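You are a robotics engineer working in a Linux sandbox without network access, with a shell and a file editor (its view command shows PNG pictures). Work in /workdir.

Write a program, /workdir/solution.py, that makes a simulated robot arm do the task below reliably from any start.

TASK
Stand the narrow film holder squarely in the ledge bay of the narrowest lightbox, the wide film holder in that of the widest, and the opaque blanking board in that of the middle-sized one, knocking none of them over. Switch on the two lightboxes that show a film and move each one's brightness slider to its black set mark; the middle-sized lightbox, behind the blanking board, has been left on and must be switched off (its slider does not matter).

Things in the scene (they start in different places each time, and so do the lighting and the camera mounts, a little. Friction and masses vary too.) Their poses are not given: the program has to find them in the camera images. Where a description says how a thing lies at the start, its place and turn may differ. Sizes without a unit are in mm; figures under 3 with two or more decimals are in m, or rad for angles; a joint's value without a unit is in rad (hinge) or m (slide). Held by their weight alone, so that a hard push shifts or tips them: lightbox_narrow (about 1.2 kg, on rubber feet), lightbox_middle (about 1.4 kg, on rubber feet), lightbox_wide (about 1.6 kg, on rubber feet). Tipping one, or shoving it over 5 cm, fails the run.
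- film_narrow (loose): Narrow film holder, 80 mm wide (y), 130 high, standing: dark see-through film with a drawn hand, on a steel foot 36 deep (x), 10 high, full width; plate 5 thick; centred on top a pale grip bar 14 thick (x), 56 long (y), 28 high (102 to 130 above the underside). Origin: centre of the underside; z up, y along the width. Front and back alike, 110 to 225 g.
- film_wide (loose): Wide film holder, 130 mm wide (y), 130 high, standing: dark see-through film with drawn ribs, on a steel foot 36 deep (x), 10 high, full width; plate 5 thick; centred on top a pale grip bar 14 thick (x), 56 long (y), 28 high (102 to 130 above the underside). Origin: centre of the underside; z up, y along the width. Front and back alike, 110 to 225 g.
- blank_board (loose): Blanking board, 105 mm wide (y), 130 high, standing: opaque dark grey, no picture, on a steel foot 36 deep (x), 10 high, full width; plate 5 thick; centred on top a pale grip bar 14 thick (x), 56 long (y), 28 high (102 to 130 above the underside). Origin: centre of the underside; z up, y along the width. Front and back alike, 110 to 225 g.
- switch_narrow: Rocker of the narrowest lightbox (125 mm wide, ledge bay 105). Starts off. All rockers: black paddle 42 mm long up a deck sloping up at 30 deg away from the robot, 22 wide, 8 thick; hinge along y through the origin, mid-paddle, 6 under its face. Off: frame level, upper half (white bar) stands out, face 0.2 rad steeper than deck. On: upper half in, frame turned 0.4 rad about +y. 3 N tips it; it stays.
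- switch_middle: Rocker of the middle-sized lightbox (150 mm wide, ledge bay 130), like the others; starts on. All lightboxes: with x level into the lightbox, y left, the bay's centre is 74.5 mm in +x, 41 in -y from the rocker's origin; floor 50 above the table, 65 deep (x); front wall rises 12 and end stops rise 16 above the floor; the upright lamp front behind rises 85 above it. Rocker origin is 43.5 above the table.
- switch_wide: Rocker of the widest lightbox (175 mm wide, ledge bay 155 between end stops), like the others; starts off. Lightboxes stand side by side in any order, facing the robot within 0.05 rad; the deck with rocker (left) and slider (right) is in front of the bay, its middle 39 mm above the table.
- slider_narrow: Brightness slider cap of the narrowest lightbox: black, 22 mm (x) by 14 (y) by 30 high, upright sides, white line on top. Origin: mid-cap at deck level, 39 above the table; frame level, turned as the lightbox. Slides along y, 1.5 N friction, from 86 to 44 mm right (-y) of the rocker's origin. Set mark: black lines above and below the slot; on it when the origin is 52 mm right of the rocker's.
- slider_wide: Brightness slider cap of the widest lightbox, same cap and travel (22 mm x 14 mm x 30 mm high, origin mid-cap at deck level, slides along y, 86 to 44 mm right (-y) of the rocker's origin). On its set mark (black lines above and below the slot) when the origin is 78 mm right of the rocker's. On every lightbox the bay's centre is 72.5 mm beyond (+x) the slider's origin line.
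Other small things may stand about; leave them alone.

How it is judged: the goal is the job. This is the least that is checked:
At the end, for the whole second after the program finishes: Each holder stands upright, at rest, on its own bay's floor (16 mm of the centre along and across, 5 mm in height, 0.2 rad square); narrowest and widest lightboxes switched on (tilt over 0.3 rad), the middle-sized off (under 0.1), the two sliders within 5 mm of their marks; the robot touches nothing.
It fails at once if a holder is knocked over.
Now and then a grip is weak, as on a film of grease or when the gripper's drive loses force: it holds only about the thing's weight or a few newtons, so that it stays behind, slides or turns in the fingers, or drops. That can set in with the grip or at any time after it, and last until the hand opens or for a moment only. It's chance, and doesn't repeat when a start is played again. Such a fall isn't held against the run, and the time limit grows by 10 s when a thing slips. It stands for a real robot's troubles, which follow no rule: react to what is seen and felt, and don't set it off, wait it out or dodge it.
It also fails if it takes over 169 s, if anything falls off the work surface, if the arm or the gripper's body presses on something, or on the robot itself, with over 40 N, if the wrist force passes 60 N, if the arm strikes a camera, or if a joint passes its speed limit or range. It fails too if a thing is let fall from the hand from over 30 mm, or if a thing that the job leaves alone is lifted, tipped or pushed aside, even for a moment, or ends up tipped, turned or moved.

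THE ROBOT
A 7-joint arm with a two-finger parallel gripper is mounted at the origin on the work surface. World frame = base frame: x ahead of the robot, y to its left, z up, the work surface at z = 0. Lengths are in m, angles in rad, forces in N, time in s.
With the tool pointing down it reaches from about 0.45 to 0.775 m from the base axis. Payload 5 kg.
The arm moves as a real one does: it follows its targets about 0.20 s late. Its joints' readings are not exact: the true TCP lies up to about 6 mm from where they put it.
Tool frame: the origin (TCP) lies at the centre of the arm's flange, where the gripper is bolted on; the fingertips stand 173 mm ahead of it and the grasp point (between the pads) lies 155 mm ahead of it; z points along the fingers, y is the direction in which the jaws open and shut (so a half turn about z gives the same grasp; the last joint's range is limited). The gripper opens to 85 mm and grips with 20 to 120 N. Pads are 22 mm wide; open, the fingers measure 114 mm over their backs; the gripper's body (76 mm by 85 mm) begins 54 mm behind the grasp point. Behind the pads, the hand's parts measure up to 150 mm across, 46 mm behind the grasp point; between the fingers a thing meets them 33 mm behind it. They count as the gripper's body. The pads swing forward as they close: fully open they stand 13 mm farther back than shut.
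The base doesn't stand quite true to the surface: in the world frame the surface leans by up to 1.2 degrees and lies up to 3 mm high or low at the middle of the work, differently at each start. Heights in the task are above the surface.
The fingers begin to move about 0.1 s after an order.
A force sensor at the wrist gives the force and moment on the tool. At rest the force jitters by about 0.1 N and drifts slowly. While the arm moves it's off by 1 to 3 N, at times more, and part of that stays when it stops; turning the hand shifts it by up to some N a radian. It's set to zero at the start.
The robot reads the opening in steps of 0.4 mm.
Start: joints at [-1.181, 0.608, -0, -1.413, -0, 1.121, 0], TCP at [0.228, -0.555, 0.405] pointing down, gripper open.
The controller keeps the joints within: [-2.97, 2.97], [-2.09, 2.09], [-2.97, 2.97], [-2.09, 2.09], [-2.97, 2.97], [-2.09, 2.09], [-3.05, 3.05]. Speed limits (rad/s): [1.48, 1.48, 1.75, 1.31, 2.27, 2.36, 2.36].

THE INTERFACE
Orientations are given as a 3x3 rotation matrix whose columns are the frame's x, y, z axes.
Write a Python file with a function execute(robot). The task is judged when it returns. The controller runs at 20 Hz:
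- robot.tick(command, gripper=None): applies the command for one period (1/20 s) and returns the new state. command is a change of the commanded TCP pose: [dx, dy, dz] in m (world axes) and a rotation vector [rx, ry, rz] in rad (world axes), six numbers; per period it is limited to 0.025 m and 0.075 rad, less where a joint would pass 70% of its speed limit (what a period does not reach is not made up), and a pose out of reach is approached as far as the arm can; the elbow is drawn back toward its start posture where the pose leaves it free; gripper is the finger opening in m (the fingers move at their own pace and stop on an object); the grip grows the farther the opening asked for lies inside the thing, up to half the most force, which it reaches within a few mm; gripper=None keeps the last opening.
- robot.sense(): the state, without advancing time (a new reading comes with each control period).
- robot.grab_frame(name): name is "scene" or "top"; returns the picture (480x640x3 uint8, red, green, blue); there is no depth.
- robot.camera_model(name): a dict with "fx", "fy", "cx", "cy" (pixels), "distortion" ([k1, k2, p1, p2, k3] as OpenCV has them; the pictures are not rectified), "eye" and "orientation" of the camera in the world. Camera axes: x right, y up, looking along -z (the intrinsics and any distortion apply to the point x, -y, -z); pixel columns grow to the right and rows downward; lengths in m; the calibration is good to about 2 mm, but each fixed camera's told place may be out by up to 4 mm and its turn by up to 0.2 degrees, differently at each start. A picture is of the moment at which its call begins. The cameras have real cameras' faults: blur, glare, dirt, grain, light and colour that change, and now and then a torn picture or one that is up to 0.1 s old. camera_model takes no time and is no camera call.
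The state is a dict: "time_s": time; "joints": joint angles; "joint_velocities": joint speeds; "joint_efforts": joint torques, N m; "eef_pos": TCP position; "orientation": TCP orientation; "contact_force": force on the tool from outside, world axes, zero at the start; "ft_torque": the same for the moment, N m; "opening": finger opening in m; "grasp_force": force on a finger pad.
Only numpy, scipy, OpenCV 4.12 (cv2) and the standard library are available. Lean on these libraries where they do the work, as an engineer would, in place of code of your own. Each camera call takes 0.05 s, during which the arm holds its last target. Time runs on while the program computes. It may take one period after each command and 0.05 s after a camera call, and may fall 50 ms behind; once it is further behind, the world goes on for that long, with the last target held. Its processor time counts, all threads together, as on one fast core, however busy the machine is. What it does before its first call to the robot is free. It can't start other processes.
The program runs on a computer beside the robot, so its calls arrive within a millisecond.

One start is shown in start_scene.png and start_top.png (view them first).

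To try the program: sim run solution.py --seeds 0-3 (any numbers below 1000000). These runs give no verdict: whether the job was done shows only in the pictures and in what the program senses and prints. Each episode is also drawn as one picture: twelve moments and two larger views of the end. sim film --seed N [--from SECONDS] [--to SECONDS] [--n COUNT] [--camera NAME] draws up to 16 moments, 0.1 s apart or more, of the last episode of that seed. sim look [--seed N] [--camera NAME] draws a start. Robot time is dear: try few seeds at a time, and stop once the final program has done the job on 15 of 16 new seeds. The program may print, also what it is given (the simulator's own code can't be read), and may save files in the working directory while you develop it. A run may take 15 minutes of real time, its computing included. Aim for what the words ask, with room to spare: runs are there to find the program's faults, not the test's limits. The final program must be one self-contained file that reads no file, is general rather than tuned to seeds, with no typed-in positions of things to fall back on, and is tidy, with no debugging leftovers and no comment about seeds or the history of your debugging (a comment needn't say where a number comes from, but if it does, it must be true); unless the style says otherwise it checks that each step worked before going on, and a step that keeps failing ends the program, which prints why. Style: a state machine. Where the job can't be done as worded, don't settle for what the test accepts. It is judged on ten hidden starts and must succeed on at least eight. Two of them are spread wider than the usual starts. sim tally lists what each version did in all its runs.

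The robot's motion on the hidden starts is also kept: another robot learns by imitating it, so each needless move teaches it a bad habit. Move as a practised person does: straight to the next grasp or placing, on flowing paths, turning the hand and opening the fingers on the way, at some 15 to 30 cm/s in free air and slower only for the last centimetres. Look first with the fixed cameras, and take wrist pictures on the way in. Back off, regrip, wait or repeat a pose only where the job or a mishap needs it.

View /workdir/start_scene.png

View /workdir/start_top.png

```bash
cd /workdir; ls -la; sim --help; sim run --help; sim look --help; sim film --help; python3 -V; nproc
```

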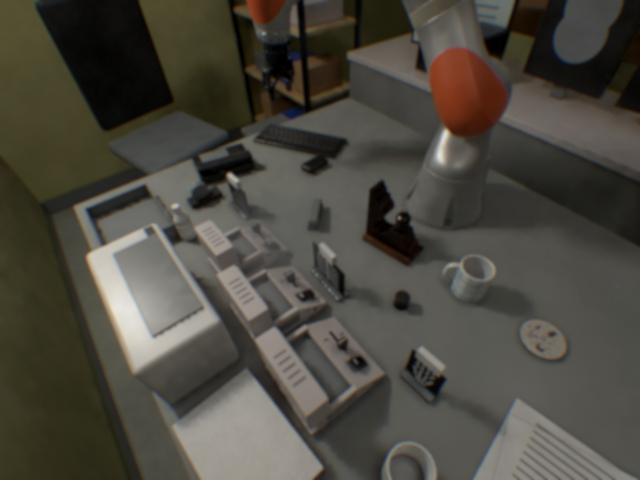

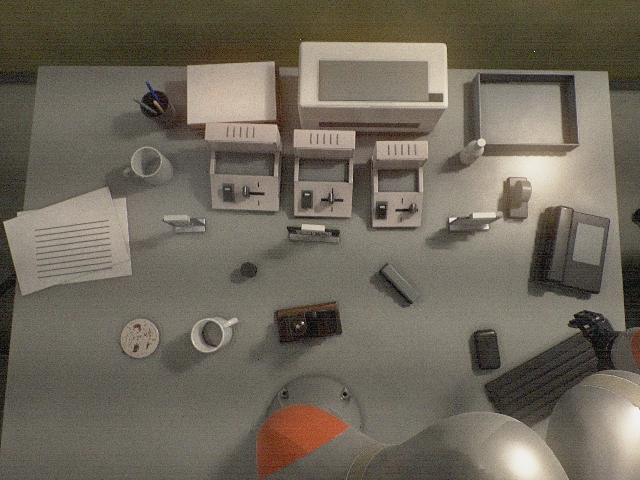

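```text
total 976
drwxr-xr-x  3 agent agent   4096 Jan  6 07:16 .
drwxr-xr-x 23 root  root    4096 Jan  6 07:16 ..
drwxr-xr-x  2 agent agent   4096 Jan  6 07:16 pics
-rw-r--r--  1 agent agent 359370 Jan  1  1970 start_scene.png
-rw-r--r--  1 agent agent 623949 Jan  1  1970 start_top.png
usage: sim [-h] {run,look,film,tally} ...

positional arguments:
  {run,look,film,tally}

options:
  -h, --help            show this help message and exit
usage: sim run [-h] [--seeds SEEDS] [--film] program

positional arguments:
  program

options:
  -h, --help     show this help message and exit
  --seeds SEEDS
  --film
usage: sim look [-h] [--seed SEED] [--camera CAMERA]

options:
  -h, --help       show this help message and exit
  --seed SEED
  --camera CAMERA
usage: sim film [-h] [--seed SEED] [--from START] [--to STOP] [--n N]
                [--camera CAMERA]

options:
  -h, --help       show this help message and exit
  --seed SEED
  --from START
  --to STOP
  --n N
  --camera CAMERA
Python 3.13.15
4
```

```bash
cd /workdir; mkdir -p d; cat > probe.py <<'E'
import numpy as np, cv2, pickle, os, time
def execute(robot):
    s=robot.sense()
    D={'s':s}
    for c in('scene','top'):
        D[c+'_m']=robot.camera_model(c)
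        D[c]=[robot.grab_frame(c) for i in range(6)]
    n=len([f for f in os.listdir('d') if f.endswith('pkl')])
    fn='d/%d.pkl'%time.time_ns()
    pickle.dump(D,open(fn,'wb'))
    print(fn,s,D['scene_m'],D['top_m'], robot.sense()['time_s'])
E
time sim run probe.py --seeds 0-1; ls d pics; sim tally
```

```text
seed 0: ran (1.9 s)
  peaks (forces smoothed over 0.04 s; joint_speed as a share of its limit): {'wrist_N': 0.03, 'joint_speed': 0.0}
  printed:
    d/1799219825207173960.pkl {'time_s': 0.0, 'joints': array([-1.18100199e+00,  6.07799219e-01,  3.40819278e-06, -1.41319898e+00,
            1.82947725e-09,  1.12059635e+00,  3.35026014e-06]), 'joint_velocities': array([-0.00279715, -0.00117065, -0.00217722,  0.00029933,  0.00107596,
            0.00363939,  0.00036902]), 'joint_efforts': array([-2.13440447e-01, -5.78686644e+01, -4.84794454e-01,  2.40260879e+01,
           -6.44844435e-01, -1.30191965e-02,  5.86521625e-03]), 'eef_pos': array([ 0.22799643, -0.55498211,  0.40472193]), 'orientation': array([[ 3.79997672e-01, -9.24987443e-01,  1.08053193e-06],
           [-9.24987443e-01, -3.79997672e-01,  2.49594282e-06],
           [-1.89811615e-06, -1.94793093e-06, -1.00000000e+00]]), 'contact_force': array([0., 0., 0.]), 'ft_torque': array([-0.00430492, -0.00278458, -0.00647528]), 'grasp_force': 0.0, 'opening': 0.0855} {'fx': 335.14285714285717, 'fy': 335.14285714285717, 'cx': 330.92857142857144, 'cy': 247.21428571428572, 'distortion': array([-0.0305,  0.    ,  0.    ,  0.    ,  0.    ]), 'eye': array([0.77188069, 0.44406838, 0.75902185]), 'orientation': array([[-0.8249519 , -0.43184118,  0.36464716],
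           [ 0.56504658, -0.64530117,  0.51410968],
           [ 0.01329351,  0.63015839,  0.77635281]])} {'fx': 463.7066666666666, 'fy': 463.8733333333333, 'cx': 321.42, 'cy': 239.59333333333333, 'distortion': array([ 8.700e-03, -5.664e-02, -3.500e-04,  8.000e-05,  3.764e-02]), 'eye': array([ 0.32199463, -0.04969835,  1.19316022]), 'orientation': array([[-0.00591855,  0.99343947, -0.11420592],
           [-0.99994248, -0.00690121, -0.00821089],
           [-0.00894519,  0.11415076,  0.99342317]])} 0.6
seed 1: ran (1.9 s)
  peaks (forces smoothed over 0.04 s; joint_speed as a share of its limit): {'wrist_N': 0.02, 'joint_speed': 0.0}
  printed:
    d/1799219825135724782.pkl {'time_s': 0.0, 'joints': array([-1.18099971e+00,  6.07801214e-01,  5.06029828e-07, -1.41320118e+00,
            5.27832178e-07,  1.12060193e+00, -8.10451689e-07]), 'joint_velocities': array([-0.00213169, -0.00012609,  0.00259941,  0.00239917,  0.00173466,
            0.00252781,  0.00103231]), 'joint_efforts': array([ 9.33303047e-01, -5.80368781e+01,  6.17563817e-02,  2.39571665e+01,
           -5.88091304e-01,  3.64949106e-03,  5.74347877e-03]), 'eef_pos': array([ 0.22799602, -0.55498091,  0.40471994]), 'orientation': array([[ 3.80001218e-01, -9.24985986e-01, -3.72797585e-06],
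           [-9.24985986e-01, -3.80001218e-01,  1.10856167e-05],
           [-1.16706755e-05, -7.64222434e-07, -1.00000000e+00]]), 'contact_force': array([0., 0., 0.]), 'ft_torque': array([ 0.00638987, -0.01461972,  0.00432539]), 'grasp_force': 0.0, 'opening': 0.0855} {'fx': 335.14285714285717, 'fy': 335.14285714285717, 'cx': 330.92857142857144, 'cy': 247.21428571428572, 'distortion': array([-0.0305,  0.    ,  0.    ,  0.    ,  0.    ]), 'eye': array([0.78531536, 0.43126892, 0.70852924]), 'orientation': array([[-0.8033368 , -0.4446797 ,  0.39611861],
           [ 0.59526134, -0.61937737,  0.51189414],
           [ 0.01771797,  0.6470175 ,  0.76226927]])} {'fx': 463.7066666666666, 'fy': 463.8733333333333, 'cx': 321.42, 'cy': 239.59333333333333, 'distortion': array([ 8.700e-03, -5.664e-02, -3.500e-04,  8.000e-05,  3.764e-02]), 'eye': array([ 0.32666836, -0.0252663 ,  1.21525925]), 'orientation': array([[-2.01368663e-02,  9.94038131e-01, -1.07157362e-01],
           [-9.99797139e-01, -2.00671832e-02,  1.72863616e-03],
           [-4.32016148e-04,  1.07170433e-01,  9.94240570e-01]])} 0.6
2 run
d:
1799219825135724782.pkl
1799219825207173960.pkl

pics:
version 1, probe.py: 2 runs, on seeds 0-1; peak wrist force 0 N, highest fall 0 mm, largest shift of a thing to be left alone 0 mm
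The program as it stands hasn't run.

real	0m31.580s
user	0m0.037s
sys	0m0.012s
```

```bash
cd /workdir; mv d/1799219825207173960.pkl d/s0.pkl; mv d/1799219825135724782.pkl d/s1.pkl; sim run probe.py --seeds 2-13 > p.log; python3 - <<'E'
import re,os
t=open('p.log').read()
for s,f in re.findall(r'seed (\d+):.*?(d/\d+\.pkl)',t,re.S): os.rename(f,f'd/s{s}.pkl')
E
ls d pics; python3 - <<'E'
import pickle,cv2,numpy as np
for c in('top','scene'):
  for k in range(0,14,4):
    ims=[pickle.load(open(f'd/s{s}.pkl','rb'))[c][0][...,::-1] for s in range(k,min(k+4,14))]
    while len(ims)<4: ims.append(ims[0]*0)
    cv2.imwrite(f'pics/m_{c}{k}.png',np.vstack([np.hstack(ims[:2]),np.hstack(ims[2:])]))
for s in range(14):
    D=pickle.load(open(f'd/s{s}.pkl','rb'));print(D['top_m']['eye'],D['scene_m']['eye'])
E
```

```text
d:
s0.pkl
s1.pkl
s10.pkl
s11.pkl
s12.pkl
s13.pkl
s2.pkl
s3.pkl
s4.pkl
s5.pkl
s6.pkl
s7.pkl
s8.pkl
s9.pkl

pics:
[ 0.32199463 -0.04969835  1.19316022] [0.77188069 0.44406838 0.75902185]
[ 0.32666836 -0.0252663   1.21525925] [0.78531536 0.43126892 0.70852924]
[ 0.31194827 -0.02555743  1.21542343] [0.78894463 0.44673056 0.74618116]
[ 0.30536697 -0.0326048   1.21274798] [0.77537835 0.43686281 0.74706725]
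[ 0.32153796 -0.03510479  1.22207808] [0.79658023 0.46943219 0.73512325]
[ 0.31591104 -0.03479693  1.20384681] [0.77726219 0.42628086 0.74479109]
[ 0.36072973 -0.04480018  1.20925849] [0.78341222 0.4424164  0.74329232]
[ 0.29263684 -0.05440404  1.1965179 ] [0.7596445  0.42196642 0.7251612 ]
[ 0.34591509 -0.01451745  1.20789693] [0.80870495 0.45169094 0.70956364]
[ 0.33098288 -0.01906118  1.21782294] [0.79005505 0.46357441 0.71599884]
[ 0.35882113 -0.04375803  1.22586149] [0.78480446 0.44999326 0.73644098]
[ 0.30407727 -0.02603756  1.21924084] [0.76099071 0.47319561 0.73421612]
[ 0.3103034  -0.00801923  1.20574327] [0.76863335 0.46381185 0.74970611]
[ 0.35399914 -0.03616604  1.21953597] [0.80534756 0.44802153 0.74028295]
```

View /workdir/pics/m_top0.png

View /workdir/pics/m_top4.png

View /workdir/pics/m_top8.png

View /workdir/pics/m_scene0.png

View /workdir/pics/m_scene4.png

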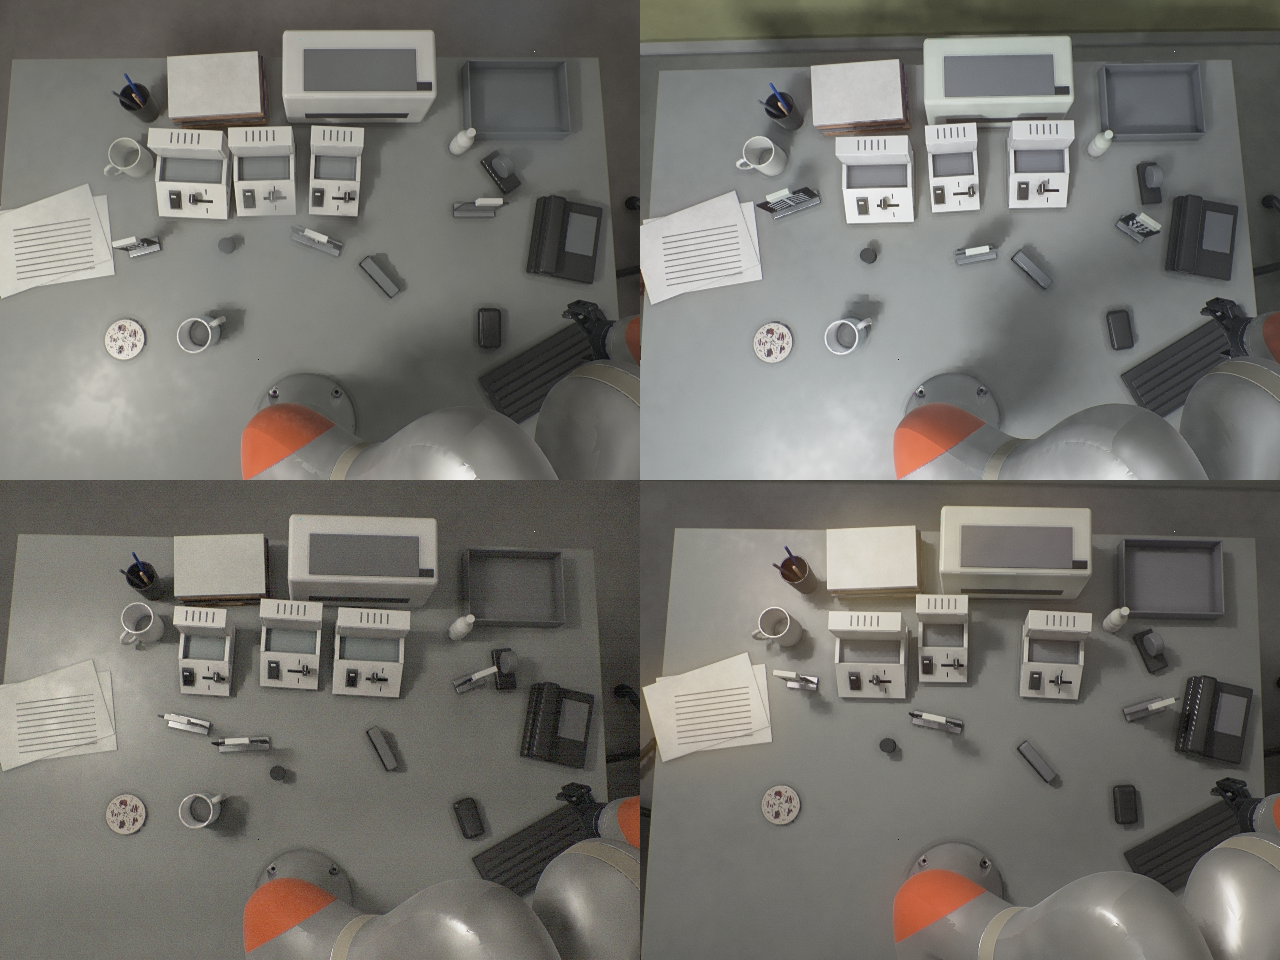

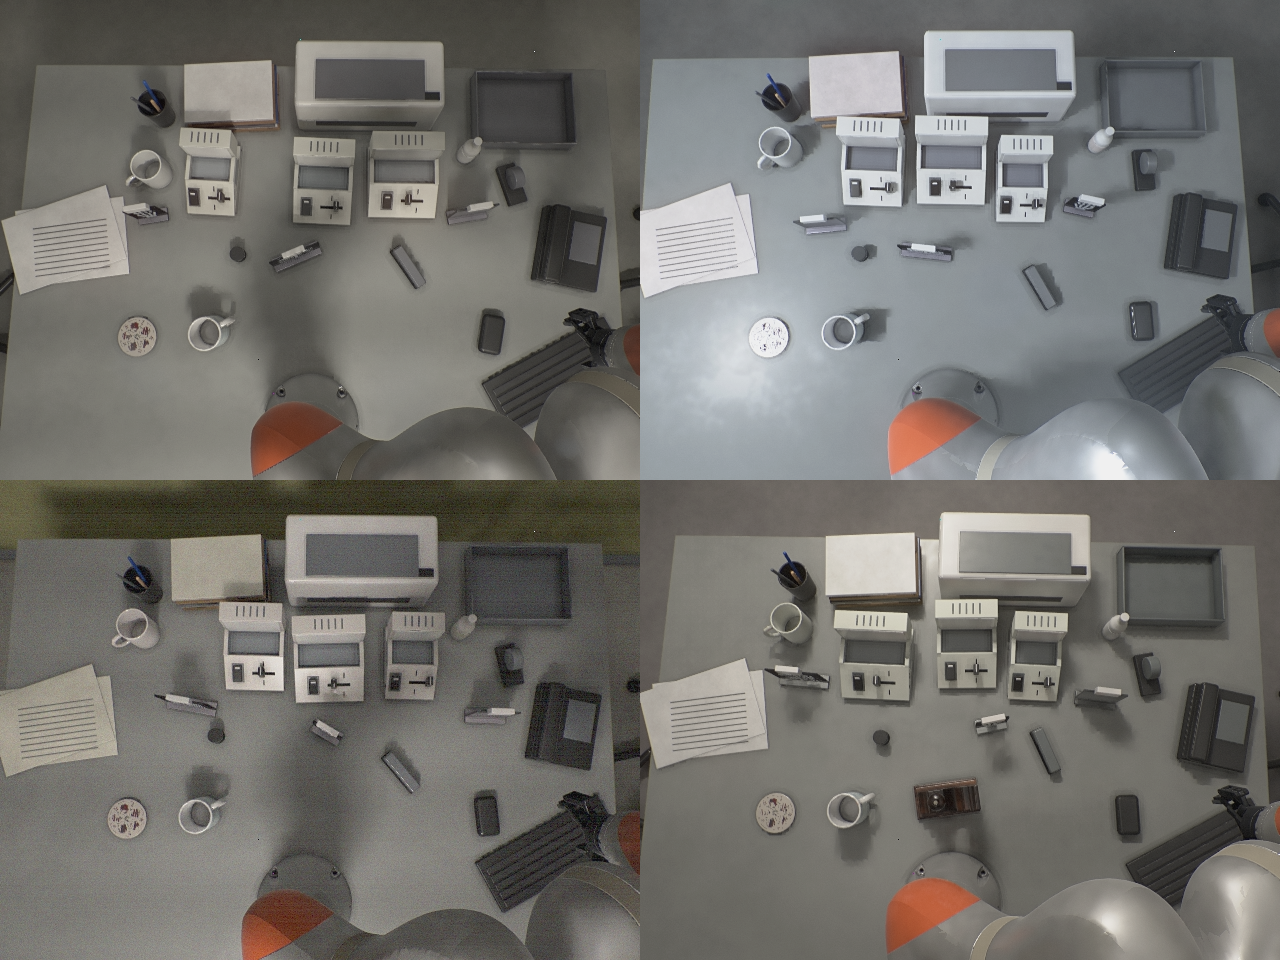

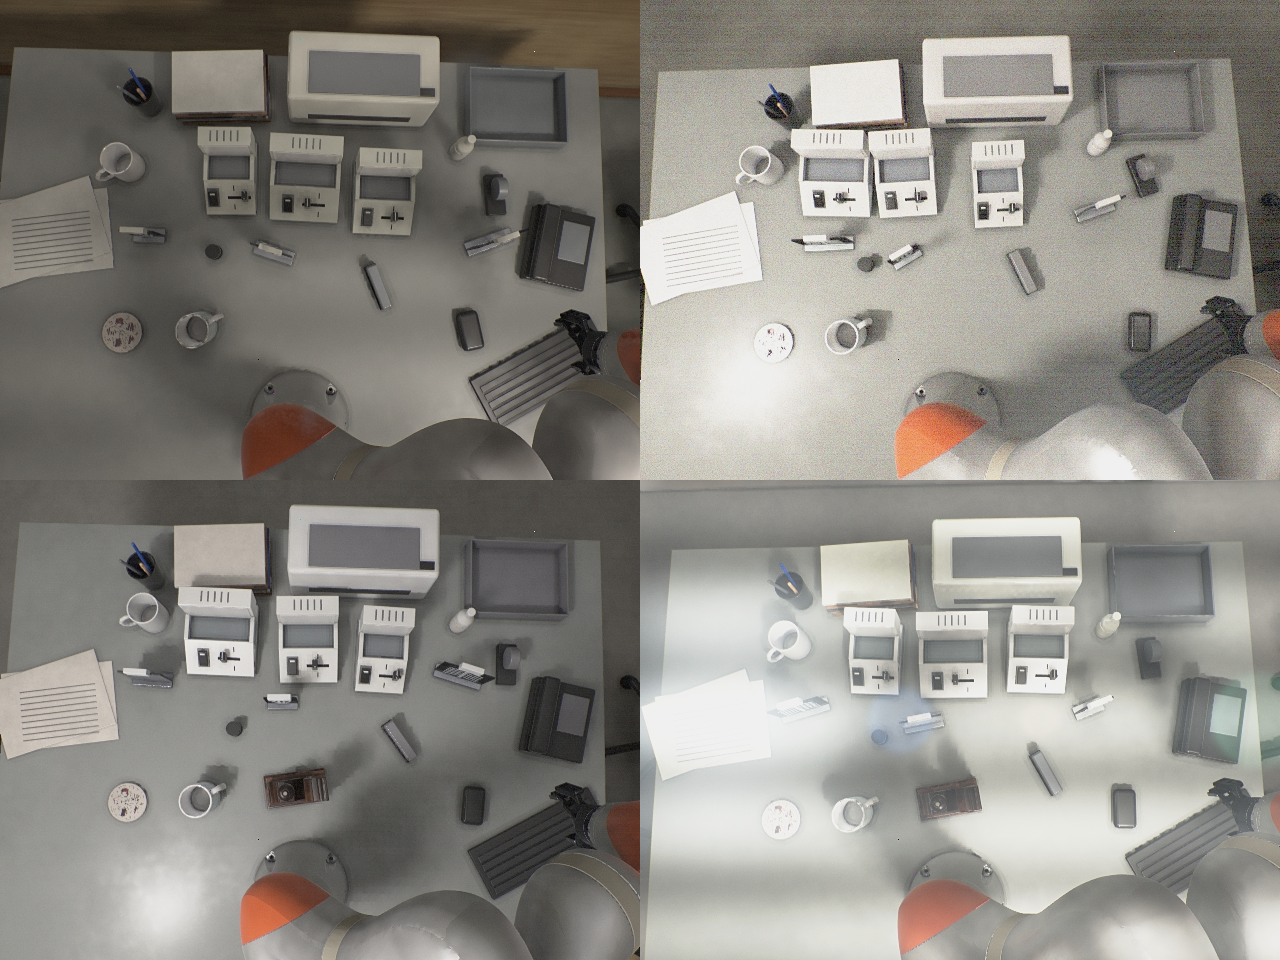

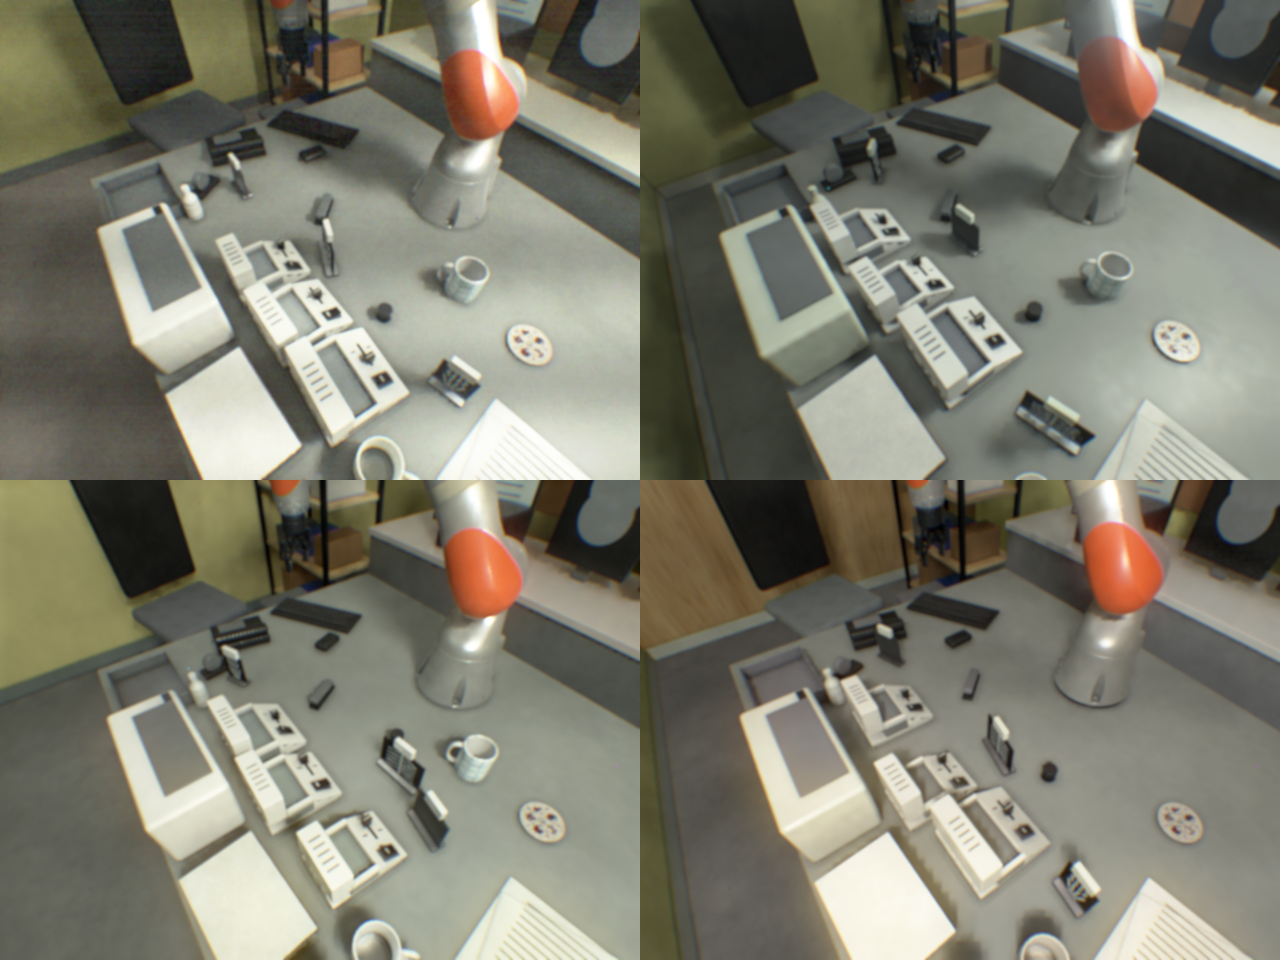

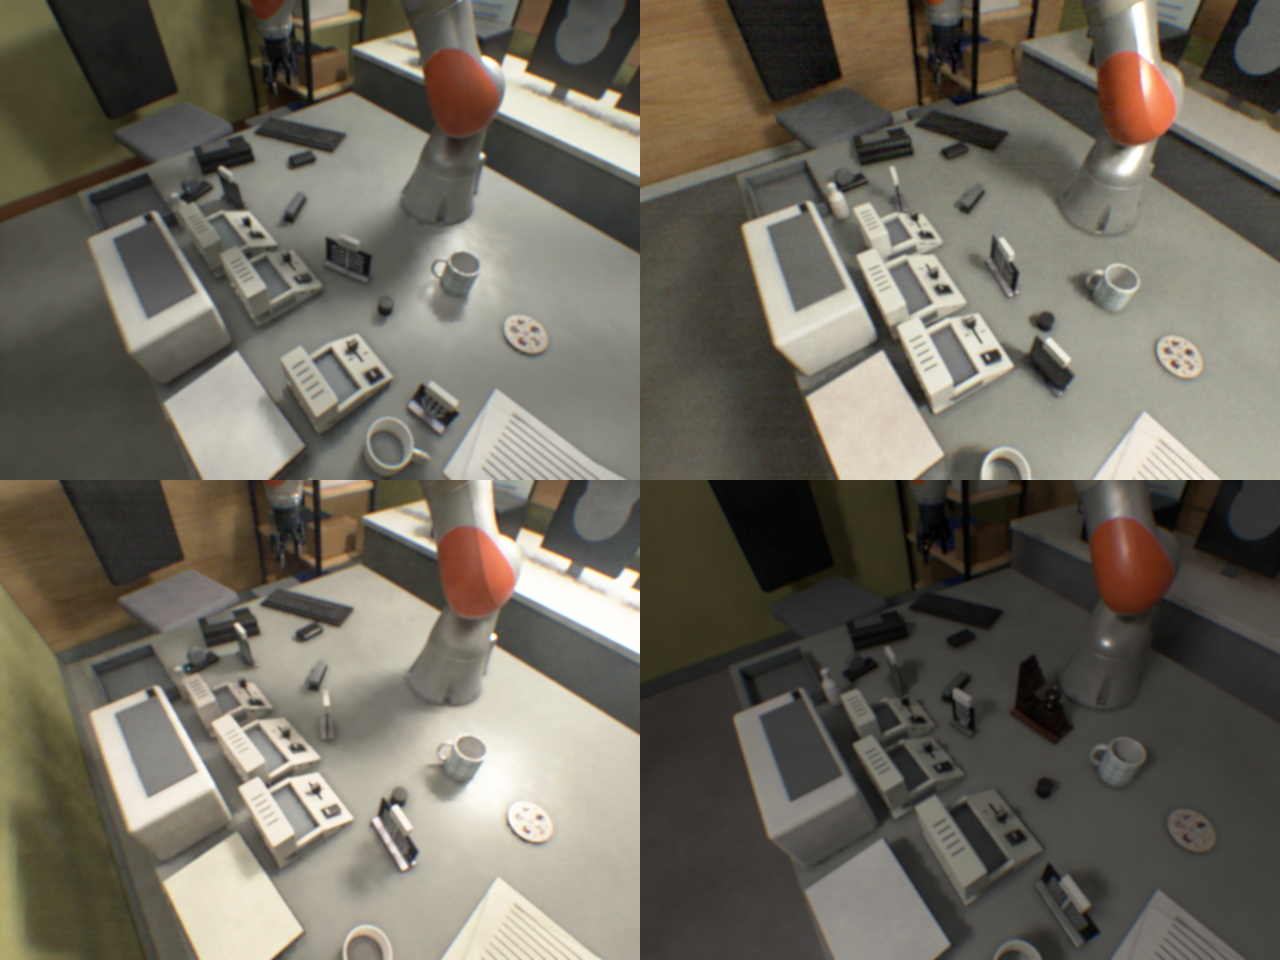

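```bash
cd /workdir; python3 - <<'E'
import pickle,cv2,numpy as np
def L(s,c): return np.mean(pickle.load(open(f'd/s{s}.pkl','rb'))[c],0).astype('u1')[...,::-1]
cv2.imwrite('pics/z1.png',np.vstack([cv2.resize(L(1,'top')[110:240,180:450],None,fx=5,fy=5,interpolation=cv2.INTER_CUBIC),cv2.resize(L(7,'top')[110:240,180:450],None,fx=5,fy=5,interpolation=cv2.INTER_CUBIC)]))
cv2.imwrite('pics/z2.png',cv2.resize(L(5,'scene')[170:430,190:460],None,fx=4,fy=4,interpolation=cv2.INTER_CUBIC))
D=pickle.load(open('d/s11.pkl','rb'))
cv2.imwrite('pics/z3.png',np.vstack([np.hstack([cv2.resize(D['top'][i][110:280,100:500,::-1],None,fx=1.7,fy=1.7) for i in (j,j+1)]) for j in (0,2,4)]))
E
sim look --seed 1 --camera foo; sim film --seed 1 --n 2; ls pics
```

View /workdir/pics/z1.png

View /workdir/pics/z2.png

View /workdir/pics/z3.png

```text
picture: /workdir/pics/part_0_1.png
m_scene0.png
m_scene12.png
m_scene4.png
m_scene8.png
m_top0.png
m_top12.png
m_top4.png
m_top8.png
part_0_1.png
z1.png
z2.png
z3.png
refused: cameras: scene, top
```

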